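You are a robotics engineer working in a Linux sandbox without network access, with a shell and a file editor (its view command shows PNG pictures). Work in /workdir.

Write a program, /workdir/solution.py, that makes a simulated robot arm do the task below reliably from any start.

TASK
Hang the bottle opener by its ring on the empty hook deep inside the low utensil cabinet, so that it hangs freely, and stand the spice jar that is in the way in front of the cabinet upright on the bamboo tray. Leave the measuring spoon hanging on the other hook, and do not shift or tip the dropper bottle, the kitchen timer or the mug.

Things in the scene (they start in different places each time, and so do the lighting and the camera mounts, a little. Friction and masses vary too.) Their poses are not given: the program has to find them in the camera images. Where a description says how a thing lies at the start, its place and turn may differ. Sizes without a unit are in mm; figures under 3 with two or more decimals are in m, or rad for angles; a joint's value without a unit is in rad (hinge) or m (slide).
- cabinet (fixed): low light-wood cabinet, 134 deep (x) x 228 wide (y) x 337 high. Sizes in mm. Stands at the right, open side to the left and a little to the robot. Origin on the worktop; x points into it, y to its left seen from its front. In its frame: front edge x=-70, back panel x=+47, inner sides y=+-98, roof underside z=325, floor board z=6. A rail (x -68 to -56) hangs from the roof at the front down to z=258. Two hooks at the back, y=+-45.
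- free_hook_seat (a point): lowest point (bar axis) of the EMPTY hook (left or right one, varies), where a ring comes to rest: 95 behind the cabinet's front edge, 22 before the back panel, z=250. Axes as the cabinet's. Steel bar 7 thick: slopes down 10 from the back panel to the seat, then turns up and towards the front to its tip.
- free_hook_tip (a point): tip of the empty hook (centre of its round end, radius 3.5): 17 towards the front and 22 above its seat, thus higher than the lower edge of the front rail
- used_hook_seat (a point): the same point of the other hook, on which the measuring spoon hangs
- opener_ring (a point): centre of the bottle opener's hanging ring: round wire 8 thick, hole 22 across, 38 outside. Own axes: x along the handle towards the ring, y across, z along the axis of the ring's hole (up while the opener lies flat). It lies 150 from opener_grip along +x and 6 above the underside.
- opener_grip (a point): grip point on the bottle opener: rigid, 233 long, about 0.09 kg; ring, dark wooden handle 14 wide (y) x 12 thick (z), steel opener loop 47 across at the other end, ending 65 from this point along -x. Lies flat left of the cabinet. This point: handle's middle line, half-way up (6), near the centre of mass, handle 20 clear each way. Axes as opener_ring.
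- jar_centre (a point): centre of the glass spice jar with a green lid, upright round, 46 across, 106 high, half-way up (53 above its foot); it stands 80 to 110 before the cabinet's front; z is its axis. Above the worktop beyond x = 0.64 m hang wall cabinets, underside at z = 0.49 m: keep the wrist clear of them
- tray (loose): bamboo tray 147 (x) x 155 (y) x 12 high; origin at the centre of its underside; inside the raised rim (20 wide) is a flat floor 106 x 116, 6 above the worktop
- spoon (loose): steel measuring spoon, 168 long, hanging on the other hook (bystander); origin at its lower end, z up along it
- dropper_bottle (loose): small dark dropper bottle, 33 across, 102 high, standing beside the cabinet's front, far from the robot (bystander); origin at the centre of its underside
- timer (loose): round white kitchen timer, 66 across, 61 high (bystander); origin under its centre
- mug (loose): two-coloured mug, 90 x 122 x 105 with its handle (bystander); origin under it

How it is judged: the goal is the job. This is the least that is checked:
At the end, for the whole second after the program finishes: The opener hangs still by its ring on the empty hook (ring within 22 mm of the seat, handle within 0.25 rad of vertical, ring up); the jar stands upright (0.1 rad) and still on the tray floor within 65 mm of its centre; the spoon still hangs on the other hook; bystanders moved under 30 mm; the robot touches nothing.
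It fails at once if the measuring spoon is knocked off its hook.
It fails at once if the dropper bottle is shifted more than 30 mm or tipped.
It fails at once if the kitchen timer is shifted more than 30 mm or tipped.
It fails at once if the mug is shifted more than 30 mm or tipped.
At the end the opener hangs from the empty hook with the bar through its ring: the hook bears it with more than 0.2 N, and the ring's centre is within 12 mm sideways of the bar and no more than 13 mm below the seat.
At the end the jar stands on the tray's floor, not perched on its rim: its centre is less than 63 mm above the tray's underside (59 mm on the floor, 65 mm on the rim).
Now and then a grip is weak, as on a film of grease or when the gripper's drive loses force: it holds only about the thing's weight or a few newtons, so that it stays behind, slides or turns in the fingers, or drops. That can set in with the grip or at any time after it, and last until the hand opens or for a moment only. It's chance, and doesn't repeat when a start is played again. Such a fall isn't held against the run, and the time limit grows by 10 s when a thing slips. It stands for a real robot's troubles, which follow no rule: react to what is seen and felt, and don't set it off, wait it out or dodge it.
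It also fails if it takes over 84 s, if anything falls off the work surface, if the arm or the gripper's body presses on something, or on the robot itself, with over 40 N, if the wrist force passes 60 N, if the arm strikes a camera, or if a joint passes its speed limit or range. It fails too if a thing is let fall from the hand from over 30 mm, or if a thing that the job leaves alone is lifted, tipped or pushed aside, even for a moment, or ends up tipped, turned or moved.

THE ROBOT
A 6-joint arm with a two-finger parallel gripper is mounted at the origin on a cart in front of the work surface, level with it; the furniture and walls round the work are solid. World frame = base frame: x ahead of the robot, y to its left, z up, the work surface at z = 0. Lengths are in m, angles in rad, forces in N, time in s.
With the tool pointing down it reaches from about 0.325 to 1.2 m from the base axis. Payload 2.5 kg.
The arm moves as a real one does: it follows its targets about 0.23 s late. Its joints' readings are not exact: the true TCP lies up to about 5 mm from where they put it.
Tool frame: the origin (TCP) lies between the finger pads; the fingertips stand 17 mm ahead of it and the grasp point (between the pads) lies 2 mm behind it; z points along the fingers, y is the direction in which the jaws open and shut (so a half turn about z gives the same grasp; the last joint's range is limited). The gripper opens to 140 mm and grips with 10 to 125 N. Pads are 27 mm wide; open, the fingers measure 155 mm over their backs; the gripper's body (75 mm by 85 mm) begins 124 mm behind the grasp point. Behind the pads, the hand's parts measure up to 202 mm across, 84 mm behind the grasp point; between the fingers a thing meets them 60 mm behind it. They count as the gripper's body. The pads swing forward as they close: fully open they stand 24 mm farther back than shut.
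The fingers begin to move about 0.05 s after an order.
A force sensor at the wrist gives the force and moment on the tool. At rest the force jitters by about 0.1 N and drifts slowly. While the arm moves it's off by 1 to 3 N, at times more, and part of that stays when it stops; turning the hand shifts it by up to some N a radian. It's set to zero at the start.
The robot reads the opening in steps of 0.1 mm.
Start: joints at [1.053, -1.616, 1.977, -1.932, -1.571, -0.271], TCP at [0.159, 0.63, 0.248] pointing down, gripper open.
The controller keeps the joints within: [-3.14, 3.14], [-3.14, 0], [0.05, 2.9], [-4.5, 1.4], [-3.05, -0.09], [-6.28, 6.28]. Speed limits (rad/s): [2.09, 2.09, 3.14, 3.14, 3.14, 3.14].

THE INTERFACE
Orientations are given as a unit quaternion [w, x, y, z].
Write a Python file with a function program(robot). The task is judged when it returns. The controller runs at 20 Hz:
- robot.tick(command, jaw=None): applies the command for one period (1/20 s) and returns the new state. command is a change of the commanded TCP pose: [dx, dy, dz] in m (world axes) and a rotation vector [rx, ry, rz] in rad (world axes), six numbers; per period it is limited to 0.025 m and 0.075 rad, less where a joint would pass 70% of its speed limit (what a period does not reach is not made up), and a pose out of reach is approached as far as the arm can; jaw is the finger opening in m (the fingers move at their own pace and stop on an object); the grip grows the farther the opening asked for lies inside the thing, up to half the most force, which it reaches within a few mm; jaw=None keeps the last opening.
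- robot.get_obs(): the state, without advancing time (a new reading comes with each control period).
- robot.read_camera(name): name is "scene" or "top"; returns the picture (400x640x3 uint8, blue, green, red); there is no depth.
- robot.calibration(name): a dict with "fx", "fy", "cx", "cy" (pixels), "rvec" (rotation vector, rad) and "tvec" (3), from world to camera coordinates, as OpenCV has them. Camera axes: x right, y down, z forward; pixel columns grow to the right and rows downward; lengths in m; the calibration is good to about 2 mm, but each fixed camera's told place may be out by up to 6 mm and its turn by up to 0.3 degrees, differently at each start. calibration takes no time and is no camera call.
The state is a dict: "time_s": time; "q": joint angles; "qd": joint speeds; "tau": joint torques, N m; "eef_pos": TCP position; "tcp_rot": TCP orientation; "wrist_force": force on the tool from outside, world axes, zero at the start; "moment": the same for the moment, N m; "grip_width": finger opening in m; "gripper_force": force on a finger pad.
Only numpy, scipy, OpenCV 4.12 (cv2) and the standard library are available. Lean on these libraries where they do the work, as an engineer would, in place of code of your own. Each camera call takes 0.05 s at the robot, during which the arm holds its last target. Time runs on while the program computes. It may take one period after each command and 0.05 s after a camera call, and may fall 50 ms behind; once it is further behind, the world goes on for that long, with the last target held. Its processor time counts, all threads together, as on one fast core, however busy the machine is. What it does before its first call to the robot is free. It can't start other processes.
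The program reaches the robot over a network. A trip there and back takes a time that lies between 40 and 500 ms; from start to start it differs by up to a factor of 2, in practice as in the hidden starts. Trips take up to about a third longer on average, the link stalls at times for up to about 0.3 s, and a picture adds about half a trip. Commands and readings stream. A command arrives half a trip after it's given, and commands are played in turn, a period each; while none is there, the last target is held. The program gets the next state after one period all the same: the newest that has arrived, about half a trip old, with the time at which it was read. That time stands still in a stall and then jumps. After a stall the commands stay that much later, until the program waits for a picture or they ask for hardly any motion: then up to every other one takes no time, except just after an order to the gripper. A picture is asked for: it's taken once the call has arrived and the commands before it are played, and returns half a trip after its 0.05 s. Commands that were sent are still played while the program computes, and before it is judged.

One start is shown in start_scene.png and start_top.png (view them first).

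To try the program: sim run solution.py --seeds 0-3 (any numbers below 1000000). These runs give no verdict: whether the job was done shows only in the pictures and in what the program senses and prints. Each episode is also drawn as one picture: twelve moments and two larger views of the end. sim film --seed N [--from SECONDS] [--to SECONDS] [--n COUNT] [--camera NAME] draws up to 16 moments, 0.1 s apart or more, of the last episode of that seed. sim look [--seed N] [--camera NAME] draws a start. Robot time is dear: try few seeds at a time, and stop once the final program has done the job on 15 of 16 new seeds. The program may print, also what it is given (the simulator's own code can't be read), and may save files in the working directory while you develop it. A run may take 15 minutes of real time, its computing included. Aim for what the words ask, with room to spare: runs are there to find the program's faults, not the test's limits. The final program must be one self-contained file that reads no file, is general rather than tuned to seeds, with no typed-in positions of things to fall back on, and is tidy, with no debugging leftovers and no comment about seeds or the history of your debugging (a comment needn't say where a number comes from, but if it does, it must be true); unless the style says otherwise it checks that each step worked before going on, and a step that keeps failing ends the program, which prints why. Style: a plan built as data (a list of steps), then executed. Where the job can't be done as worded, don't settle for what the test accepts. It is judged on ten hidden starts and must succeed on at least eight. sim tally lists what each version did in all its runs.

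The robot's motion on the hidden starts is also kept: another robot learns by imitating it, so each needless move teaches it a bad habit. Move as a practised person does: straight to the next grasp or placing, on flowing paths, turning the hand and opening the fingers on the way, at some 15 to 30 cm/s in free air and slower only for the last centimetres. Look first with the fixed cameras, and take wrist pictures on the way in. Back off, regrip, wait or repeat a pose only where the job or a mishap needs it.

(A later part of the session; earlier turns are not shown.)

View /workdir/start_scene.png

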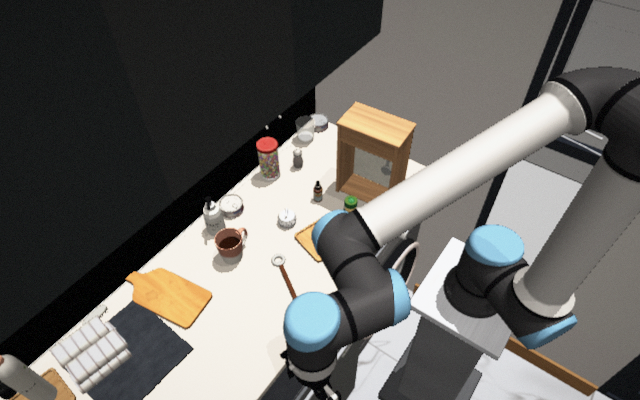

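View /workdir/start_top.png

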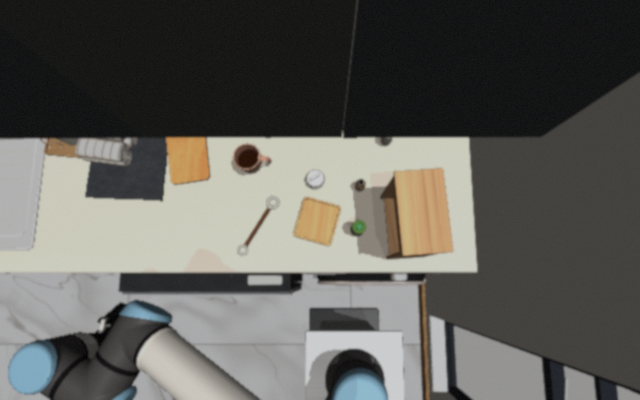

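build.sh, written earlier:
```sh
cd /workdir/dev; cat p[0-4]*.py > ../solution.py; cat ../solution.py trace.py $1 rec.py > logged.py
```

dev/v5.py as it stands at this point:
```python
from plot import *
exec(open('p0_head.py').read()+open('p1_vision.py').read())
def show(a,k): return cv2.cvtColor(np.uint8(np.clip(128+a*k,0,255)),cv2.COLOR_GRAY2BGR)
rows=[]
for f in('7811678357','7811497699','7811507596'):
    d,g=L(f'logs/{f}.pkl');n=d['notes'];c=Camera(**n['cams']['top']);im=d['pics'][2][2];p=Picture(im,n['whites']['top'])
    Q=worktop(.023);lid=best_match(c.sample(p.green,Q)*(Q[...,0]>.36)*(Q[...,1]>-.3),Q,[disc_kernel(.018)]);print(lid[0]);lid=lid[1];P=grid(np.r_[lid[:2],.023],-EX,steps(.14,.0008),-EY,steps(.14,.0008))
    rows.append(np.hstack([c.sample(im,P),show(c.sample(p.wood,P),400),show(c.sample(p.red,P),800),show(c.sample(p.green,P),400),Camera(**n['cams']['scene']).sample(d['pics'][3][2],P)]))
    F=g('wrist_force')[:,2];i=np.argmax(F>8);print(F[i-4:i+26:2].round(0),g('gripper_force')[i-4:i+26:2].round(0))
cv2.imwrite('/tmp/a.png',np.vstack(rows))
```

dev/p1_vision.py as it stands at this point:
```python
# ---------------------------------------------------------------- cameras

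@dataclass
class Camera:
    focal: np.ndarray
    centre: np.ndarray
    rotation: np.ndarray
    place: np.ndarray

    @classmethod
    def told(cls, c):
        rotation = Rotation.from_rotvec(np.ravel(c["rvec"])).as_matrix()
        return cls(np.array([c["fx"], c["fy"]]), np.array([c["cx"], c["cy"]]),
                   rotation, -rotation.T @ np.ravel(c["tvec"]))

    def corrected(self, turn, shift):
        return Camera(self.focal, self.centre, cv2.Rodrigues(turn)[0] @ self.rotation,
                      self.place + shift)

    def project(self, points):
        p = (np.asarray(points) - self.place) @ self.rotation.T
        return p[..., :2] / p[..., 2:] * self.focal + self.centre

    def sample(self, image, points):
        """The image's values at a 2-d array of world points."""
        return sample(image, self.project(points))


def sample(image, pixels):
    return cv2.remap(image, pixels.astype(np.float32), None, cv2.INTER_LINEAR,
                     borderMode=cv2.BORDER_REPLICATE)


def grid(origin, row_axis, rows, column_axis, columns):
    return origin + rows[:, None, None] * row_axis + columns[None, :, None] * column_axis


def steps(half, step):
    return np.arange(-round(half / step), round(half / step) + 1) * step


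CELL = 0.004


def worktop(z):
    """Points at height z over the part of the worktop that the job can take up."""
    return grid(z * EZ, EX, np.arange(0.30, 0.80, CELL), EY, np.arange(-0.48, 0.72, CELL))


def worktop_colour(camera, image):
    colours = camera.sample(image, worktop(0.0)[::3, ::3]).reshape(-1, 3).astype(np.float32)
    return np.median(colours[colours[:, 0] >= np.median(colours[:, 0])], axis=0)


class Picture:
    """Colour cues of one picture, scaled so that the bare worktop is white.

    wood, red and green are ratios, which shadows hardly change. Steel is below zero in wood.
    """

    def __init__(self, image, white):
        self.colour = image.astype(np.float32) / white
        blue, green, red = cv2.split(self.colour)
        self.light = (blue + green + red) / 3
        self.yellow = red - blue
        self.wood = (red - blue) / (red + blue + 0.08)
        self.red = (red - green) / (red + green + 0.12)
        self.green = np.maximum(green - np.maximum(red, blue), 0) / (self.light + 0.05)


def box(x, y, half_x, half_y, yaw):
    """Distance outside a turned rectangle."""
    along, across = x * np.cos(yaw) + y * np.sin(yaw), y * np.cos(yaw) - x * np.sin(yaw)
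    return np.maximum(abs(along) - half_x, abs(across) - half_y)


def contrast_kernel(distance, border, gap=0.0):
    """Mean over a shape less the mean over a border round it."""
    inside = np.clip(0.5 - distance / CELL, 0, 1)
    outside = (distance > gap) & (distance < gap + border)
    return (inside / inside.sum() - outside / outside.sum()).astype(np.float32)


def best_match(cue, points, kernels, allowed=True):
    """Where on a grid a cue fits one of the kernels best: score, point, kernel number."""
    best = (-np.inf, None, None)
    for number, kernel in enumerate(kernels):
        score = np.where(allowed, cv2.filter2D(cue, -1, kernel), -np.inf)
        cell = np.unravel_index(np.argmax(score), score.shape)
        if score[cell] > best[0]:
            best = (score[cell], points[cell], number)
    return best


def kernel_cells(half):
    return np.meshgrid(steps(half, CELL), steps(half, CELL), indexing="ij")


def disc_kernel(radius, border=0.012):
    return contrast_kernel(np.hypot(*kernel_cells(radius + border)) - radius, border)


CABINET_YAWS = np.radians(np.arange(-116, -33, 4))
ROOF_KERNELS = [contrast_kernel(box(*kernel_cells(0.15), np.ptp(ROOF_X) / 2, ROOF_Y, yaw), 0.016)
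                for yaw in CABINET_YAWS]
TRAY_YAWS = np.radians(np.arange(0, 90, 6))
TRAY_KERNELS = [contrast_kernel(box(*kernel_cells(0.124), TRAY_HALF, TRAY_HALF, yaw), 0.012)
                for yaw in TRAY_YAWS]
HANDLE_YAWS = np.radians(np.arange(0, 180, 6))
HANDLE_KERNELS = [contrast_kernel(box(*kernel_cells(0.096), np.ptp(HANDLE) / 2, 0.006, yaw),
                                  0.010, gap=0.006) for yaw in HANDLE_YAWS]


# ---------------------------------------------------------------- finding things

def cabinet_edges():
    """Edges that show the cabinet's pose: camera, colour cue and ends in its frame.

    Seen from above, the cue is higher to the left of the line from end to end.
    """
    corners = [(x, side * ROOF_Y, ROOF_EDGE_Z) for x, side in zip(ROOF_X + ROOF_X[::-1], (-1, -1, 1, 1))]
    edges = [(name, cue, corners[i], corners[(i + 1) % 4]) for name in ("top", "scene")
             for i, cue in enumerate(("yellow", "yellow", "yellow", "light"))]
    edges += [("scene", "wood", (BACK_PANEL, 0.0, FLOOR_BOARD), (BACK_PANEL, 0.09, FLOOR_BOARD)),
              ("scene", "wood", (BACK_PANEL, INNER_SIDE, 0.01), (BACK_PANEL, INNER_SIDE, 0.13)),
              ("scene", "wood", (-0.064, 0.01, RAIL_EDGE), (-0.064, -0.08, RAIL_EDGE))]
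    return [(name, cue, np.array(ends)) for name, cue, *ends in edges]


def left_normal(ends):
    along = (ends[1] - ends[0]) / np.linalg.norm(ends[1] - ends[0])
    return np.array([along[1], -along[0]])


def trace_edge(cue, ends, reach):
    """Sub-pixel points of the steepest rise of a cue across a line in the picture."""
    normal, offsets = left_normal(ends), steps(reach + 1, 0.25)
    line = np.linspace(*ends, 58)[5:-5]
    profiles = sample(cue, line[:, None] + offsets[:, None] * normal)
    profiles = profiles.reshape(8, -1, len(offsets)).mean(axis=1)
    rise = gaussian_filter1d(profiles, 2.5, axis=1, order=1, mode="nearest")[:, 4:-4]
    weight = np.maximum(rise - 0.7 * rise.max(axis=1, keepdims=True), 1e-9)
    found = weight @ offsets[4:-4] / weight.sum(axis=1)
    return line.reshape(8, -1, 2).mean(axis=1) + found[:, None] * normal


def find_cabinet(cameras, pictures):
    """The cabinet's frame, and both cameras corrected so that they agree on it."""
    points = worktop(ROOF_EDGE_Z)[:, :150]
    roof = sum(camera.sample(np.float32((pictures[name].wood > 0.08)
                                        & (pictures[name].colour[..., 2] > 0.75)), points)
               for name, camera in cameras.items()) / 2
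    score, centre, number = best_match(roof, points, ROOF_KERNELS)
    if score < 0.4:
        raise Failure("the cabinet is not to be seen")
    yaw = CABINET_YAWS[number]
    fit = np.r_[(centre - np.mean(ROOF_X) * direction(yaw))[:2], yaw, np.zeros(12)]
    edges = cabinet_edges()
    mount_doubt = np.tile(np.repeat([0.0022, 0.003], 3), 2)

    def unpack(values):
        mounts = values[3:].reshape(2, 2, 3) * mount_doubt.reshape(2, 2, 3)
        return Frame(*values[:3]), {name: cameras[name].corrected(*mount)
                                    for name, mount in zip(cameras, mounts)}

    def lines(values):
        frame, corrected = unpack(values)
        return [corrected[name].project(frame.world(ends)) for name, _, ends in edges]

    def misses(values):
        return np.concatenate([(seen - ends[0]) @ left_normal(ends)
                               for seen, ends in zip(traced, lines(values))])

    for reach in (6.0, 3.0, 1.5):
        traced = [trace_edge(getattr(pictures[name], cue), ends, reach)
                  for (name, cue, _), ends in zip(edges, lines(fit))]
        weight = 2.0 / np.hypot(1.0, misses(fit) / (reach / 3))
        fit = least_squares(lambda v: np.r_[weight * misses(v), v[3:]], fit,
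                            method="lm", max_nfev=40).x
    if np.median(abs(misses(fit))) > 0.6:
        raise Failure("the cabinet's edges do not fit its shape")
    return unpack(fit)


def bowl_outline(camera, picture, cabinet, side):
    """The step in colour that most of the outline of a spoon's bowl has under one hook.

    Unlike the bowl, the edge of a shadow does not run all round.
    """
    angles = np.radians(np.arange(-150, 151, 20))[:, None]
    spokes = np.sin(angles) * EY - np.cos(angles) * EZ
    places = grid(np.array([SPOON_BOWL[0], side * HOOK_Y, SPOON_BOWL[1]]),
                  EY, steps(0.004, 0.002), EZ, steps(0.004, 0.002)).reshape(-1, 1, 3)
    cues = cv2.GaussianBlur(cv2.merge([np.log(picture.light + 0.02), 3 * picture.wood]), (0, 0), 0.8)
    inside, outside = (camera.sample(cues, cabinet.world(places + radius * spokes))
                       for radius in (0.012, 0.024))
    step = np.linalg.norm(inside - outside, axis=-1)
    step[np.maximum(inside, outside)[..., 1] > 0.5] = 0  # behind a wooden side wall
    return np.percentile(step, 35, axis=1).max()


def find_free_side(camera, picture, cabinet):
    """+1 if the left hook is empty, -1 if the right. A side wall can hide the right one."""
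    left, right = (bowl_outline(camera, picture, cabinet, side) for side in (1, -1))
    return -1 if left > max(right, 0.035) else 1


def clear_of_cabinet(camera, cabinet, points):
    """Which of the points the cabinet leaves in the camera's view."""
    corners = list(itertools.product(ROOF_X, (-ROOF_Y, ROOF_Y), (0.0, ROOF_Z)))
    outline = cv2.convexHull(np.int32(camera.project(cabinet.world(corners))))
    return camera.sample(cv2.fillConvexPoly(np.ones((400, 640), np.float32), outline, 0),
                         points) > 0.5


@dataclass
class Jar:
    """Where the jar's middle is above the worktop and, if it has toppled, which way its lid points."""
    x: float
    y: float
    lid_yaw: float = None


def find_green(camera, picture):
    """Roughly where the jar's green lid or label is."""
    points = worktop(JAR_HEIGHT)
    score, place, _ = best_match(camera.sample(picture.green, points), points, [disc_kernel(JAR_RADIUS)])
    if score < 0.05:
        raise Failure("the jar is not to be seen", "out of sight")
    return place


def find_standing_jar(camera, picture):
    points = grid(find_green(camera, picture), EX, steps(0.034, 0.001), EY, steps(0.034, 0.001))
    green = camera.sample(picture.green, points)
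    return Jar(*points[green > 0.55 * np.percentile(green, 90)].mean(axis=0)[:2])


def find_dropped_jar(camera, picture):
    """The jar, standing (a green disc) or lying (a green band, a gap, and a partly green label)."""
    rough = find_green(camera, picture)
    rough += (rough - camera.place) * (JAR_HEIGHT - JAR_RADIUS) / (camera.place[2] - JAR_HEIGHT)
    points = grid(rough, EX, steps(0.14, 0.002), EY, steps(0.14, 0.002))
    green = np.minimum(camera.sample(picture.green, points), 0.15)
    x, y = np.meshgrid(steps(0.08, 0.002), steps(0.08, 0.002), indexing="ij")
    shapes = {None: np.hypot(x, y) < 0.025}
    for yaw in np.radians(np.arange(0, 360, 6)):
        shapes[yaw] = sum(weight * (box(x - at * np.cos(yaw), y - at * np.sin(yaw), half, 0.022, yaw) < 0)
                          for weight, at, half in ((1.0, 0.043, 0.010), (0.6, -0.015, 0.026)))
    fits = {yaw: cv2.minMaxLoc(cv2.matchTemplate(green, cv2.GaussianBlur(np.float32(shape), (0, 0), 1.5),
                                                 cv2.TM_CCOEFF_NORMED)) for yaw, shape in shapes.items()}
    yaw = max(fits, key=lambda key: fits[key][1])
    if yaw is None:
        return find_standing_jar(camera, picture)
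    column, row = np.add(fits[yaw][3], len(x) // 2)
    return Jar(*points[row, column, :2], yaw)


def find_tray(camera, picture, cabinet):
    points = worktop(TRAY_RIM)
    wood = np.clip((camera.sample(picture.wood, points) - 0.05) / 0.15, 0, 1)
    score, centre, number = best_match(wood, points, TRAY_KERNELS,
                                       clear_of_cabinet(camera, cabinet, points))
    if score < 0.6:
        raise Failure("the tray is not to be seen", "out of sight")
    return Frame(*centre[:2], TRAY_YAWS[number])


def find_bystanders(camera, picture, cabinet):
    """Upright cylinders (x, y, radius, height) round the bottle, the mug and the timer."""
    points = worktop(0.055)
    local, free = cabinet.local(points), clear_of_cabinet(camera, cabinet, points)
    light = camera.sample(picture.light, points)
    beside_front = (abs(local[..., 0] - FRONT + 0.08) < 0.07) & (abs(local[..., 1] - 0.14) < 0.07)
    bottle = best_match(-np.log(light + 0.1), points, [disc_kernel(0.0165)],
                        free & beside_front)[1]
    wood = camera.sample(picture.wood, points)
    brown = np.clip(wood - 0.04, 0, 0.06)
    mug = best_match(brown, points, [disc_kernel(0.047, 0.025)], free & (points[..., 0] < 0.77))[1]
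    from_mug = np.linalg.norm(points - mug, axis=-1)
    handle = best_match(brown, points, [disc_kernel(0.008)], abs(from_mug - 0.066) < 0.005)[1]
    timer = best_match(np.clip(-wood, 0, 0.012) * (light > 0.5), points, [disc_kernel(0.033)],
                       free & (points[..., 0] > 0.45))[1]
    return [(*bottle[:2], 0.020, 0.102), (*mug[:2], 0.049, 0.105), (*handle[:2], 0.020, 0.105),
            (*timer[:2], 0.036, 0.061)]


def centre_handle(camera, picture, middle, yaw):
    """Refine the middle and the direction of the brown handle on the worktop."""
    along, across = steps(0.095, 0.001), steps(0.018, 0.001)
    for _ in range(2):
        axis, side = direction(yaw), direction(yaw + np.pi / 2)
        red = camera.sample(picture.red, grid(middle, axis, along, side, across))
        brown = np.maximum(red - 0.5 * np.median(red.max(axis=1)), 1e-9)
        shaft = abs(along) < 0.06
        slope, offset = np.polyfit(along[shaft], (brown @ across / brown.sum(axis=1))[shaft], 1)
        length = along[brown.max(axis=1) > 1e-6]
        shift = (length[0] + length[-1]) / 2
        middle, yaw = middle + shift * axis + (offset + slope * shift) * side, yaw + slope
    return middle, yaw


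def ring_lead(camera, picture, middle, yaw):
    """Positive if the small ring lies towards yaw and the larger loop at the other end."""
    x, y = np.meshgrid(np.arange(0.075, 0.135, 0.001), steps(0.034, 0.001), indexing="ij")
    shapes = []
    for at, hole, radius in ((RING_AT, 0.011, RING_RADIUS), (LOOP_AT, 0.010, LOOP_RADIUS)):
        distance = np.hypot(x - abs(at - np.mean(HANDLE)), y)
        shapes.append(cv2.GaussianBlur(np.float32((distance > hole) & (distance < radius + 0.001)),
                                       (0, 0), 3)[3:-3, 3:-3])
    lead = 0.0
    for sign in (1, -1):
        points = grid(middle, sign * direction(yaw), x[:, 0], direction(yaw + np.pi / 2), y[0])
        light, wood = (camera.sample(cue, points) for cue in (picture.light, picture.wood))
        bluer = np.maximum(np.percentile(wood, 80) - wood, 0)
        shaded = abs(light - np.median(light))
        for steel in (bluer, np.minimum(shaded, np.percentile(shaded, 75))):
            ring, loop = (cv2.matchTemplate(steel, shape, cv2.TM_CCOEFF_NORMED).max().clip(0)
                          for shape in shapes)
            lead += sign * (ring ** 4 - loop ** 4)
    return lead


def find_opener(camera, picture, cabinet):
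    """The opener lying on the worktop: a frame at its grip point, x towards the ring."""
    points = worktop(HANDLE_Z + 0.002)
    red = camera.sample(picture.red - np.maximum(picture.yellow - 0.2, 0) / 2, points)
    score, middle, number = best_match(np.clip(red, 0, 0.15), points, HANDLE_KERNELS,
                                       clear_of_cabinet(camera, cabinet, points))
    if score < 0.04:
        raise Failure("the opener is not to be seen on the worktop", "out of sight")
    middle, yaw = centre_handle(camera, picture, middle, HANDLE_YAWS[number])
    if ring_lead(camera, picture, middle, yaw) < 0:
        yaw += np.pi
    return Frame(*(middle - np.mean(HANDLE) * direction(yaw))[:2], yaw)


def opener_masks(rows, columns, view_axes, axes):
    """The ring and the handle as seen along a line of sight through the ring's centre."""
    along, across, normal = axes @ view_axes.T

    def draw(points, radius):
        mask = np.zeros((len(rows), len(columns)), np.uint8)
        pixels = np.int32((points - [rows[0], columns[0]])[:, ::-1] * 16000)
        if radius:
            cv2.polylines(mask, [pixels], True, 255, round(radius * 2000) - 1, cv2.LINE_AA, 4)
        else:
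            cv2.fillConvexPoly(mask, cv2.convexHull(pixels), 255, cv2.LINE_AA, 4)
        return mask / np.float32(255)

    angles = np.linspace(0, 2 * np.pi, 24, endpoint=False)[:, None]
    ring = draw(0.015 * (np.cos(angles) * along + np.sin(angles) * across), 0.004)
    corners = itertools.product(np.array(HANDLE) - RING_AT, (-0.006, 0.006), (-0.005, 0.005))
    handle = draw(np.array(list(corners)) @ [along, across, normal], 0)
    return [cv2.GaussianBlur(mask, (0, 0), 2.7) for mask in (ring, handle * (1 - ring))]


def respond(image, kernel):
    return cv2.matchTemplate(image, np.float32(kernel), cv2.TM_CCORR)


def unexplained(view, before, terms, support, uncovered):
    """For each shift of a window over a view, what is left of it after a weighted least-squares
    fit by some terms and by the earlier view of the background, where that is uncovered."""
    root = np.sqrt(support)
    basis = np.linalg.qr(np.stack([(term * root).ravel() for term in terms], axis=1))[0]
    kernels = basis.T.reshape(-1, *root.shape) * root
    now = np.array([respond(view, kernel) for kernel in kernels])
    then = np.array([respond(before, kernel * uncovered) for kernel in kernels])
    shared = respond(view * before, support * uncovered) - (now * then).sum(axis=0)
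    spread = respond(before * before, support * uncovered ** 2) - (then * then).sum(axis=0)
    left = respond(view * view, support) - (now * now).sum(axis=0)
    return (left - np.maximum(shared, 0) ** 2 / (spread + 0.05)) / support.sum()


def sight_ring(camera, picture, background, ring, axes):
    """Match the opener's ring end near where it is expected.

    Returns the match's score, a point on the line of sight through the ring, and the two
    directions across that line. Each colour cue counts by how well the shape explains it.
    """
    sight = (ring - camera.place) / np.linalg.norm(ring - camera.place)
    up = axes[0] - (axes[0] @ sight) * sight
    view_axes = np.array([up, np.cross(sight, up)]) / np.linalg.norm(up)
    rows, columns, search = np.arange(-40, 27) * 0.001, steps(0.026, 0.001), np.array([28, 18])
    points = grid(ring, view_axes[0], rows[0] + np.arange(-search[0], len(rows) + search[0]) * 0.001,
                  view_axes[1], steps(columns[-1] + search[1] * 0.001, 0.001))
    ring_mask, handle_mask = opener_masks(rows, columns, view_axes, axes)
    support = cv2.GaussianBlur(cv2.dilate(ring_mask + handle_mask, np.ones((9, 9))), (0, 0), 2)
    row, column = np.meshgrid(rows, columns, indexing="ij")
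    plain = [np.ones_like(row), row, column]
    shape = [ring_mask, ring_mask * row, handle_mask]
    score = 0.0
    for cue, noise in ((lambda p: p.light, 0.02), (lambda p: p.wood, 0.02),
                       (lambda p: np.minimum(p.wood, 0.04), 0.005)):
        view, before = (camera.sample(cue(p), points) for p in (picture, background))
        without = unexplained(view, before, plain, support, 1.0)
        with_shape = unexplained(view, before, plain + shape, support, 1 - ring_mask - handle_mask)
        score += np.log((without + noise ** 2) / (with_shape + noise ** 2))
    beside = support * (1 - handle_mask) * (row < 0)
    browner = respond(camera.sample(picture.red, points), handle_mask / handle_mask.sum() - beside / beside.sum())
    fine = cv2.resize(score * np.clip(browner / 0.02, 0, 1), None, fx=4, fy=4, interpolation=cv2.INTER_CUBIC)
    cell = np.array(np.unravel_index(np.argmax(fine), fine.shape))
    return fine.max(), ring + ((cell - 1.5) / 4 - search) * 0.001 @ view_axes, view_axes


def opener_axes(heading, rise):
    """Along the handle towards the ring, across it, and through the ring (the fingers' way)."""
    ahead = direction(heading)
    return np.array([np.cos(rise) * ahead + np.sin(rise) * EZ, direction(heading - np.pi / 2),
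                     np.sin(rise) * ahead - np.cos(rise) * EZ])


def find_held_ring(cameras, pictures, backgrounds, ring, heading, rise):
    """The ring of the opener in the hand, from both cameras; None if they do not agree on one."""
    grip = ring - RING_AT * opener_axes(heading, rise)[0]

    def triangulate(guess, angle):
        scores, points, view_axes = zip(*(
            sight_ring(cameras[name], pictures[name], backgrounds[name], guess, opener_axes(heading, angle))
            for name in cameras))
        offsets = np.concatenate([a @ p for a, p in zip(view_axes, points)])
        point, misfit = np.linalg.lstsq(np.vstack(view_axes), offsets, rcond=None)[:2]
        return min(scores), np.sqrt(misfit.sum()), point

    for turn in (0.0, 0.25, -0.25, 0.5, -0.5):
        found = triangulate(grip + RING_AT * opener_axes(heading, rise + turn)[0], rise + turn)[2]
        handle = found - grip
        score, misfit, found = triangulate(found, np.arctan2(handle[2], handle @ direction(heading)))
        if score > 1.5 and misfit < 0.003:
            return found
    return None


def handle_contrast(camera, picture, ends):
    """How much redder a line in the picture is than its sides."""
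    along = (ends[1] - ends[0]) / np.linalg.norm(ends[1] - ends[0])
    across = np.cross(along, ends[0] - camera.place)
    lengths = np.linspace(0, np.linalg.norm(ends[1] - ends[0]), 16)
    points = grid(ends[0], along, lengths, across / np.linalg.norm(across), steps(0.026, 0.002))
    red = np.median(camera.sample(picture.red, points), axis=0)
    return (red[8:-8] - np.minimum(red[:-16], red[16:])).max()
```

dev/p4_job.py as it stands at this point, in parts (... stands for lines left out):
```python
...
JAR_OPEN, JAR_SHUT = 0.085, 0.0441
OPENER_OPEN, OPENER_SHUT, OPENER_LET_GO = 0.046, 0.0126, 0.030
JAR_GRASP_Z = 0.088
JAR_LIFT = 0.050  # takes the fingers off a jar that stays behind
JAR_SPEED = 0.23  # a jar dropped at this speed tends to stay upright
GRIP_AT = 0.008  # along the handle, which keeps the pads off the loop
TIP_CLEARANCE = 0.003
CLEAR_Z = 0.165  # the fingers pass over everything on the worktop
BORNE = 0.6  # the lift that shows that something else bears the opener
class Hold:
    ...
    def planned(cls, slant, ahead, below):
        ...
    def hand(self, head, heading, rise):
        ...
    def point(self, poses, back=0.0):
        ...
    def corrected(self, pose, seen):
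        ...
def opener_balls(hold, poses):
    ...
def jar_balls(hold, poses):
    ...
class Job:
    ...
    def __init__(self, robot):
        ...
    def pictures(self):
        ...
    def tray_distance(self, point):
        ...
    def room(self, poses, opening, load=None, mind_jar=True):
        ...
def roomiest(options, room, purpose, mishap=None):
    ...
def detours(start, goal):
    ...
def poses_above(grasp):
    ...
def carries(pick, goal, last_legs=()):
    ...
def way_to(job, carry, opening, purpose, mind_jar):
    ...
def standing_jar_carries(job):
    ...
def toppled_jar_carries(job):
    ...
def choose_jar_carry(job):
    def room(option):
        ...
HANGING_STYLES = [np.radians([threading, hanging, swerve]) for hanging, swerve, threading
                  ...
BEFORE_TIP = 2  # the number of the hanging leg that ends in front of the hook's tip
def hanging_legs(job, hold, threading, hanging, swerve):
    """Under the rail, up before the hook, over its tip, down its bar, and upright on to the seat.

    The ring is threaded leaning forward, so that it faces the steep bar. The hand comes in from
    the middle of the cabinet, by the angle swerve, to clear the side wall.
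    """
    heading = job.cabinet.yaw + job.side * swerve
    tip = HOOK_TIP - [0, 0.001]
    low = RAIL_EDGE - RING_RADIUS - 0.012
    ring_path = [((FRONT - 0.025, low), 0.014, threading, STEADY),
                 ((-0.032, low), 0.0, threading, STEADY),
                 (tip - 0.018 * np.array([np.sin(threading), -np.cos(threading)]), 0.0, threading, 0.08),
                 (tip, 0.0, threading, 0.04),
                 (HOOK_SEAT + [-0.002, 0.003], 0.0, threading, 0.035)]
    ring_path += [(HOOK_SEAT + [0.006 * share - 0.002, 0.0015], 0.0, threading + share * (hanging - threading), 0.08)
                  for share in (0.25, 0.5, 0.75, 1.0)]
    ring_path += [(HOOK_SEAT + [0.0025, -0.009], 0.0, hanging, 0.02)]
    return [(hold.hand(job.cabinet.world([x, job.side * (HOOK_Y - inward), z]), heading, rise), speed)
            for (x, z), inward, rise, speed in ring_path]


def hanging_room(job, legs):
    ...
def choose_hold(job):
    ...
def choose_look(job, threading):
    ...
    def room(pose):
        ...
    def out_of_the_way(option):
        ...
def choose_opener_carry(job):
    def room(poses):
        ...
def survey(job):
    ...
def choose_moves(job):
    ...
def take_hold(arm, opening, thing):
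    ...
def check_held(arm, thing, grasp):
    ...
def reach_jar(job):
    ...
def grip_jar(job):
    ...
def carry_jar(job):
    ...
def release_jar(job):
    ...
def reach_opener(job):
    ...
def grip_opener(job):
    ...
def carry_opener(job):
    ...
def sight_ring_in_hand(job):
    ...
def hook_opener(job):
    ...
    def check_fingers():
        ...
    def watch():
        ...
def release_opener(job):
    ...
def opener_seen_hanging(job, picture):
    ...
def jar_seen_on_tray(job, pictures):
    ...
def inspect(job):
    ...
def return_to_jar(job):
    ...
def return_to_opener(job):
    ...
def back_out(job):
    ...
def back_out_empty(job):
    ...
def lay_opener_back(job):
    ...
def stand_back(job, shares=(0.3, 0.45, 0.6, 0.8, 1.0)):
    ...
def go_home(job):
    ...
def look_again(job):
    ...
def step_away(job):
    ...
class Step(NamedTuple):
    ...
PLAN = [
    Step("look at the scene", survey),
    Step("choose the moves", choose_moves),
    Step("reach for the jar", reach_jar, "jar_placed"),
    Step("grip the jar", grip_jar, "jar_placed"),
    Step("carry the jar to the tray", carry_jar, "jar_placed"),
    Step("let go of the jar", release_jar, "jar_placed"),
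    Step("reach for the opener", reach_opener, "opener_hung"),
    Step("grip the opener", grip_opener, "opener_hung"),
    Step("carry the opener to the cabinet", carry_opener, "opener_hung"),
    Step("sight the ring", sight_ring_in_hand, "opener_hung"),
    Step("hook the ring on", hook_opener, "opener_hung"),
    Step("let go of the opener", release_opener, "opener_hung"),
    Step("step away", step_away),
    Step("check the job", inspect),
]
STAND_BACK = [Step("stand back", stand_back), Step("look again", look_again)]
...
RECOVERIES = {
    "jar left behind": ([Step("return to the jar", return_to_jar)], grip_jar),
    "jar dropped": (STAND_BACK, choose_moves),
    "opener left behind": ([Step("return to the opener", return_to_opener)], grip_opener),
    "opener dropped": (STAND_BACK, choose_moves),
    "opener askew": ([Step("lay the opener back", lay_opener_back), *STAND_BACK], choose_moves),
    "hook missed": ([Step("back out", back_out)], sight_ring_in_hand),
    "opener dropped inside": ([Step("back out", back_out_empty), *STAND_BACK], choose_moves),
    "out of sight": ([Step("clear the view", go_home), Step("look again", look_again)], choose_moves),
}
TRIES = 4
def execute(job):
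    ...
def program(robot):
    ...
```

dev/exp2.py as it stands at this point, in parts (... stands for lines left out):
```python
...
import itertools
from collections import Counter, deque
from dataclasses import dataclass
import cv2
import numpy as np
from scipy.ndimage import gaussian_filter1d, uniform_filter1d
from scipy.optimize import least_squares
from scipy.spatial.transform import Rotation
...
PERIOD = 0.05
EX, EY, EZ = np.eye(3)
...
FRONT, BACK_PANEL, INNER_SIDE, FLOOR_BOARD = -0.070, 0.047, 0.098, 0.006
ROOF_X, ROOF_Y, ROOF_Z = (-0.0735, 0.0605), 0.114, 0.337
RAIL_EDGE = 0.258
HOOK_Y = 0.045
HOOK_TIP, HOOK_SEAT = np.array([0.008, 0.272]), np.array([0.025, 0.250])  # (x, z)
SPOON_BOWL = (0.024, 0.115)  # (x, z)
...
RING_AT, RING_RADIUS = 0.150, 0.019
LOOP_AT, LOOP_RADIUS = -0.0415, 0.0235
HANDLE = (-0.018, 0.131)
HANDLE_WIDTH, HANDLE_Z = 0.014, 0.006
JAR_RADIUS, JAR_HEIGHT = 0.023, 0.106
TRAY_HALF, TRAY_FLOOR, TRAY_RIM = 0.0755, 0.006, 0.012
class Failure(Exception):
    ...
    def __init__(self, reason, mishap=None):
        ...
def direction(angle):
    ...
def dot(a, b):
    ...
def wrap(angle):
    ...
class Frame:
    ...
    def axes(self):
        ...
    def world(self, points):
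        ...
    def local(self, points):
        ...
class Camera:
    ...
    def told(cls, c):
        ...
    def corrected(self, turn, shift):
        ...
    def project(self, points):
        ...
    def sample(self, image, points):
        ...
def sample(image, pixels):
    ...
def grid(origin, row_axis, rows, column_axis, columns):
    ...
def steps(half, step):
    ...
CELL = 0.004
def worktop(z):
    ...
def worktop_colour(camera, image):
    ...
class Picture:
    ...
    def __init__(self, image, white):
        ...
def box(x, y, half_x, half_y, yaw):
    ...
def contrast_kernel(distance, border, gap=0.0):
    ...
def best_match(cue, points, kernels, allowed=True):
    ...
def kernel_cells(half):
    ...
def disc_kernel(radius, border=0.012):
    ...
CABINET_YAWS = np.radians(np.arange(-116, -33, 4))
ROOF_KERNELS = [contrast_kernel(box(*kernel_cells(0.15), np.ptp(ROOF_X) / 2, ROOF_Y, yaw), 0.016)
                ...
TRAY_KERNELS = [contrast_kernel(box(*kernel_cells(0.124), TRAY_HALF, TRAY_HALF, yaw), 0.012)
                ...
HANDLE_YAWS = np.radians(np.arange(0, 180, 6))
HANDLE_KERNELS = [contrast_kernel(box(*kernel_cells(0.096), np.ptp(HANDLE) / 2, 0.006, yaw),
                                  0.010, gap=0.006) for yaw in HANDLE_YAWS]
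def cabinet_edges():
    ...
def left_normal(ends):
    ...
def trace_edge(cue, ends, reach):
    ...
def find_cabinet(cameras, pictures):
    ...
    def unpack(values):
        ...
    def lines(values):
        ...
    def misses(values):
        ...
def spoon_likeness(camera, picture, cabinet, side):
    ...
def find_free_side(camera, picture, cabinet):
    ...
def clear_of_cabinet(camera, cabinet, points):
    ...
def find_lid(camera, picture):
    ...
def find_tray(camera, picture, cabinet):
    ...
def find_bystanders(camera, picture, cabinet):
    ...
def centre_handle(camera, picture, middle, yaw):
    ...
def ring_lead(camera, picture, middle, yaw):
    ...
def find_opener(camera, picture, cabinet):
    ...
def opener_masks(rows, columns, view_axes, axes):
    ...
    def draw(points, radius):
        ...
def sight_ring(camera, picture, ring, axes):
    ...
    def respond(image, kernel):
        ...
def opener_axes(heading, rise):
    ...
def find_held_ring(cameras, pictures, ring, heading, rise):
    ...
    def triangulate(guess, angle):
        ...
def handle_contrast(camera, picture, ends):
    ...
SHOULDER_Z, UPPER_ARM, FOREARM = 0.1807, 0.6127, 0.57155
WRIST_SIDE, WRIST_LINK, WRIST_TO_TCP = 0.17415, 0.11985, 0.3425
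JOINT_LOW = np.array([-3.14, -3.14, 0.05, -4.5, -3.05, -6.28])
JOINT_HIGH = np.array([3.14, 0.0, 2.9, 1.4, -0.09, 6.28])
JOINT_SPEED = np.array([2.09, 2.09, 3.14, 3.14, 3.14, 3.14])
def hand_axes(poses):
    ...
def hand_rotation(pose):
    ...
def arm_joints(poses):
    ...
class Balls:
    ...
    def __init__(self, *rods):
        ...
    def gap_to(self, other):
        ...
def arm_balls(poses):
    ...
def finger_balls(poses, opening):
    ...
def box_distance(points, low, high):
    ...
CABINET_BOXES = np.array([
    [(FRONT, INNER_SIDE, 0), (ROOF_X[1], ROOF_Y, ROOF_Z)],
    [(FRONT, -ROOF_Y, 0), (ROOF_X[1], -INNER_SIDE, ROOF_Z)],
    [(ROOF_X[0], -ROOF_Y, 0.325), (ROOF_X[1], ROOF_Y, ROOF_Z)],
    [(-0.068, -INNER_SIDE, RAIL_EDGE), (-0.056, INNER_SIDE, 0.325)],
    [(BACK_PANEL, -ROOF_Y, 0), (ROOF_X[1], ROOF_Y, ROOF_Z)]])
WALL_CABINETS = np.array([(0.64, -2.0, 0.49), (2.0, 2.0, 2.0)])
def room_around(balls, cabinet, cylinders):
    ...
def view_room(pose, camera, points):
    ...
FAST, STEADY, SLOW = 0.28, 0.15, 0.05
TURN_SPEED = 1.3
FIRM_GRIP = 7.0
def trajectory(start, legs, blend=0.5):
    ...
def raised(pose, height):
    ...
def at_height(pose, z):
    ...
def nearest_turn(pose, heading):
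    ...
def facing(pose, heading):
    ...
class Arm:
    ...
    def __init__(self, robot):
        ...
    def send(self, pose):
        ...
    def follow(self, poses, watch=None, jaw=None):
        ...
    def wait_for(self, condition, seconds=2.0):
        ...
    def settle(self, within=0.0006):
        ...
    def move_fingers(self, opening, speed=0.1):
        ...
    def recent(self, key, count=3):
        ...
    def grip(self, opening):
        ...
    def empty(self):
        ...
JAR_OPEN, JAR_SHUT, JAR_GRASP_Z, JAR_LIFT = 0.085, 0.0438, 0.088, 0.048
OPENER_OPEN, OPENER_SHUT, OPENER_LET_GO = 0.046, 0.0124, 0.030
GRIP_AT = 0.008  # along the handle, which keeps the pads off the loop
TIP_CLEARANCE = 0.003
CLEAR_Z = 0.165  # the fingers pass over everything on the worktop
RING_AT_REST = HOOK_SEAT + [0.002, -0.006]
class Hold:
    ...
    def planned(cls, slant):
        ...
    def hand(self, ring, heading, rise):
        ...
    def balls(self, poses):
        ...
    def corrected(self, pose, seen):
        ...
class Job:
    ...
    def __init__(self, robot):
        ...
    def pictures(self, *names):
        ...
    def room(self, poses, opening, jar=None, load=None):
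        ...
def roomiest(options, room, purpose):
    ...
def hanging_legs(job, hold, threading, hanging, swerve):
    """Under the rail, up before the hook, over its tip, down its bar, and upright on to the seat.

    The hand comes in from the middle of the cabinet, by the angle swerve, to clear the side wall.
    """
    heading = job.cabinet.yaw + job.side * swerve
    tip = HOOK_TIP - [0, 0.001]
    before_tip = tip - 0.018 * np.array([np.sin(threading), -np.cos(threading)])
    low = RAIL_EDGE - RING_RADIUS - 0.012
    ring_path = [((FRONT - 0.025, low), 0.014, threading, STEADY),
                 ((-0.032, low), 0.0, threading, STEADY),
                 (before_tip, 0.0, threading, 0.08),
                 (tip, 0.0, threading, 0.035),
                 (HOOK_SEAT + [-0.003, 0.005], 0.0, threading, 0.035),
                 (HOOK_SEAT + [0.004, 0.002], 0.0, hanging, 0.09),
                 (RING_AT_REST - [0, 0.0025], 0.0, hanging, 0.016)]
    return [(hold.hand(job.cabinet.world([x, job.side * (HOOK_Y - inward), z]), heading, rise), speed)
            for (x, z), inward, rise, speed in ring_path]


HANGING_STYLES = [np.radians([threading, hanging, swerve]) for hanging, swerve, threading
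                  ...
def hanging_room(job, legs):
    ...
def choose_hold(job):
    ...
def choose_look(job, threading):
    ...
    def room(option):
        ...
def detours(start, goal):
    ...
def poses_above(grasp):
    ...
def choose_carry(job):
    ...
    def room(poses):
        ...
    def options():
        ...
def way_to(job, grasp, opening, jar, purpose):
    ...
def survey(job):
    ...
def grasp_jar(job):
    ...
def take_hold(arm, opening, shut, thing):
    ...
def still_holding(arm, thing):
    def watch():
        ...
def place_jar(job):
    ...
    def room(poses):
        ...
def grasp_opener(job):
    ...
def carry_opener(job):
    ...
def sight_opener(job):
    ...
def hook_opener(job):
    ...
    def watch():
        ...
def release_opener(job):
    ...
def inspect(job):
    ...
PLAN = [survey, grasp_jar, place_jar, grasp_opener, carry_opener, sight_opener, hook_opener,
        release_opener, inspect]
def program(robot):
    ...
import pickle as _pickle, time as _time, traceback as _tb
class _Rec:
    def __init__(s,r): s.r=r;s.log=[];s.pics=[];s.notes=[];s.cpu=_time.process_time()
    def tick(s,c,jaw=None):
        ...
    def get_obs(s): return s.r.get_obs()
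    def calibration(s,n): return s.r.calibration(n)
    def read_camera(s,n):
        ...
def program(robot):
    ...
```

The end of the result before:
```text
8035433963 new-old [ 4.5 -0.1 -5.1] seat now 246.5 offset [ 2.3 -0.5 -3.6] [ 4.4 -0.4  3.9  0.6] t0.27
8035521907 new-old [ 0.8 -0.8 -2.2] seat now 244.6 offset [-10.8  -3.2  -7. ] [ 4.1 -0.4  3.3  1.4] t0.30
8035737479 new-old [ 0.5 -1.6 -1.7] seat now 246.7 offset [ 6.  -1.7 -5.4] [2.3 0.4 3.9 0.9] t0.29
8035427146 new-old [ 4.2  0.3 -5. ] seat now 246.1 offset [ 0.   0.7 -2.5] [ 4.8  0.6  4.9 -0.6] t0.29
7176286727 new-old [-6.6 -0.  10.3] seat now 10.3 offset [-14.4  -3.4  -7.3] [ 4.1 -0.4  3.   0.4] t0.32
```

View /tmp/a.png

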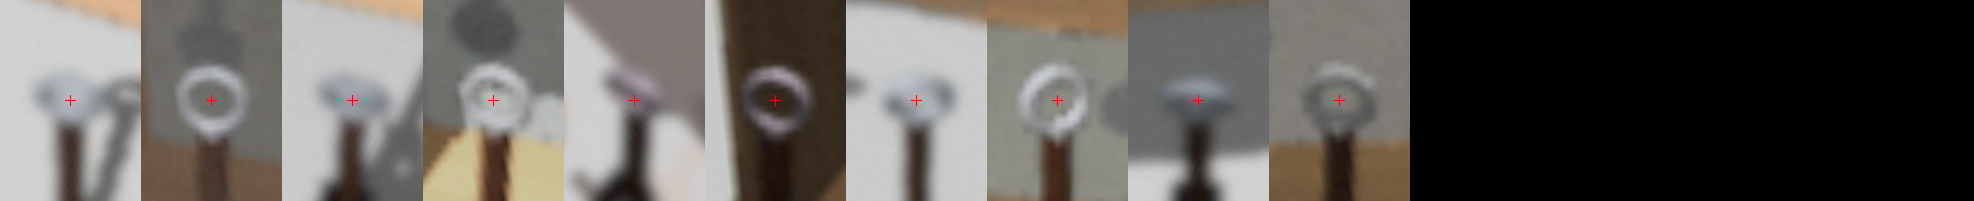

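```bash
cd /workdir/dev; python3 - <<'E'
s=open('p1_vision.py').read()
a=s.index("        found = triangulate(grip");b=s.index("        if score > 1.5")
s=s[:a]+'''        guess = grip + RING_AT * opener_axes(heading, rise + turn)[0]
        score, misfit, found = triangulate(guess, rise + turn)
        if np.linalg.norm(found - guess) > 0.018:
            handle = found - grip
            score, misfit, found = triangulate(found, np.arctan2(handle[2], handle @ direction(heading)))
'''+s[b:]
open('p1_vision.py','w').write(s)
s=open('p4_job.py').read();s=s.replace("[0.0025, -0.009]","[0.0025, -0.0065]").replace("HOOK_SEAT + [0.006 * share - 0.002, 0.0015]","HOOK_SEAT + [0.006 * share - 0.002, 0.0025]").replace("HOOK_SEAT + [-0.002, 0.003]","HOOK_SEAT + [-0.003, 0.005]");open('p4_job.py','w').write(s)
E
sh build.sh; cd ..; sim run dev/logged.py --seeds 106,111,123,125,134,141,146,116 > /tmp/run.txt; grep -v -e LOG -e drawn -e printed /tmp/run.txt | sed 's/peaks.*: {/{/'; cd dev; python3 rep.py /tmp/run.txt; python3 replay.py $(grep -o '/workdir/dev/logs.*pkl' /tmp/run.txt) | cut -d']' -f2-
```

View /tmp/r.png

```text
seed 106: ran (24.77 s, 0.37 s of it while the program computed)
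  {'wrist_N': 19.27, 'joint_speed': 0.55}
    23.2 s: the jar is on the tray and the opener on its hook.
seed 111: ran (25.27 s, 0.28 s of it while the program computed)
  {'wrist_N': 16.61, 'joint_speed': 0.48}
    23.6 s: the jar is on the tray and the opener on its hook.
seed 123: ran (25.62 s, 0.27 s of it while the program computed)
  {'wrist_N': 28.52, 'joint_speed': 0.36}
    23.9 s: the jar is on the tray and the opener on its hook.
seed 125: ran (1.86 s, 0.24 s of it while the program computed)
  {'wrist_N': 0.04, 'joint_speed': 0.0}
    0.0 s, choose the moves: there is no clear way to bring the jar to the tray
    Giving up: the job is not done.
seed 134: ran (23.83 s, 0.44 s of it while the program computed)
  {'wrist_N': 19.58, 'joint_speed': 0.44}
    22.2 s: the jar is on the tray and the opener on its hook.
seed 141: ran (22.62 s, 0.25 s of it while the program computed)
  {'wrist_N': 11.98, 'joint_speed': 0.41}
    21.0 s: the jar is on the tray and the opener on its hook.
seed 146: ran (2.05 s, 0.44 s of it while the program computed)
  {'wrist_N': 0.04, 'joint_speed': 0.0}
    0.0 s, choose the moves: there is no clear way to grasp the opener and hang it
    Giving up: the job is not done.
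seed 116: ran (24.72 s, 0.19 s of it while the program computed)
  {'wrist_N': 25.61, 'joint_speed': 0.41}
    23.0 s: the jar is on the tray and the opener on its hook.
8 run
106 side 1 sl28 off(al,lat,n) [ 7.2 -1.7 -0.5] sc 5.43 5.62 lat -0.1 | pre 0.4 thr lift -0.2..0.1 side -0.0..0.1 | seat z 246.5 lift 20.4 side -0.1 | Fz jar 1 op 4 | end True 0.18 True
111 side 1 sl28 off(al,lat,n) [-0.7  0.5 -0.9] sc 4.99 4.11 lat -0.4 | pre 0.4 thr lift -0.1..0.1 side -0.1..0.1 | seat z 245.2 lift 12.7 side -0.1 | Fz jar 16 op 11 | end True 0.16 True
123 side-1 sl23 off(al,lat,n) [-4.6 -4.4 -6. ] sc 4.33 5.46 lat -0.4 | pre 0.3 thr lift -0.1..0.1 side -0.1..0.1 | seat z 248.9 lift 29.2 side -0.6 | Fz jar 12 op 7 | end None 0.19 True
125 | end False 0.01 True
134 side 1 sl28 off(al,lat,n) [0.5 2.6 0.6] sc 4.74 4.85 lat 0.4 | pre 0.3 thr lift -0.0..0.2 side -0.1..0.0 | seat z 246.4 lift 20.6 side -0.2 | Fz jar 6 op 6 | end True 0.19 True
141 side-1 sl28 off(al,lat,n) [ 3.3 -2.2  0.8] sc 4.64 2.63 lat -0.1 | pre 0.5 thr lift -0.1..0.2 side -0.0..0.1 | seat z 245.2 lift 12.8 side 0.2 | Fz jar -0 op 5 | end True 0.16 True
146 | end False 0.01 True
116 side-1 sl18 off(al,lat,n) [ 0.9 -3.4 -4.7] sc 3.17 4.15 lat -0.4 | pre 0.2 thr lift -0.1..0.1 side -0.0..0.1 | seat z 249.5 lift 24.0 side 1.4 | Fz jar 14 op 8 | end True 0.17 True
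 seat now 246.5 offset [ 7.2 -1.7 -0.5] [ 5.4 -0.1  5.6  0.4] t0.41
 seat now 245.0 offset [-0.7  0.5 -0.9] [ 5.  -0.4  4.1  0.4] t0.44
 seat now 247.3 offset [-4.6 -4.4 -6. ] [ 4.3 -0.4  5.5  0.1] t0.39
 seat now 246.4 offset [0.5 2.6 0.6] [ 4.7  0.4  4.8 -0.4] t0.32
 seat now 245.2 offset [ 3.3 -2.2  0.8] [ 4.6 -0.1  2.6  0.1] t0.27
 seat now 247.9 offset [ 0.9 -3.4 -4.7] [ 3.2 -0.4  4.2  0.1] t0.41
```

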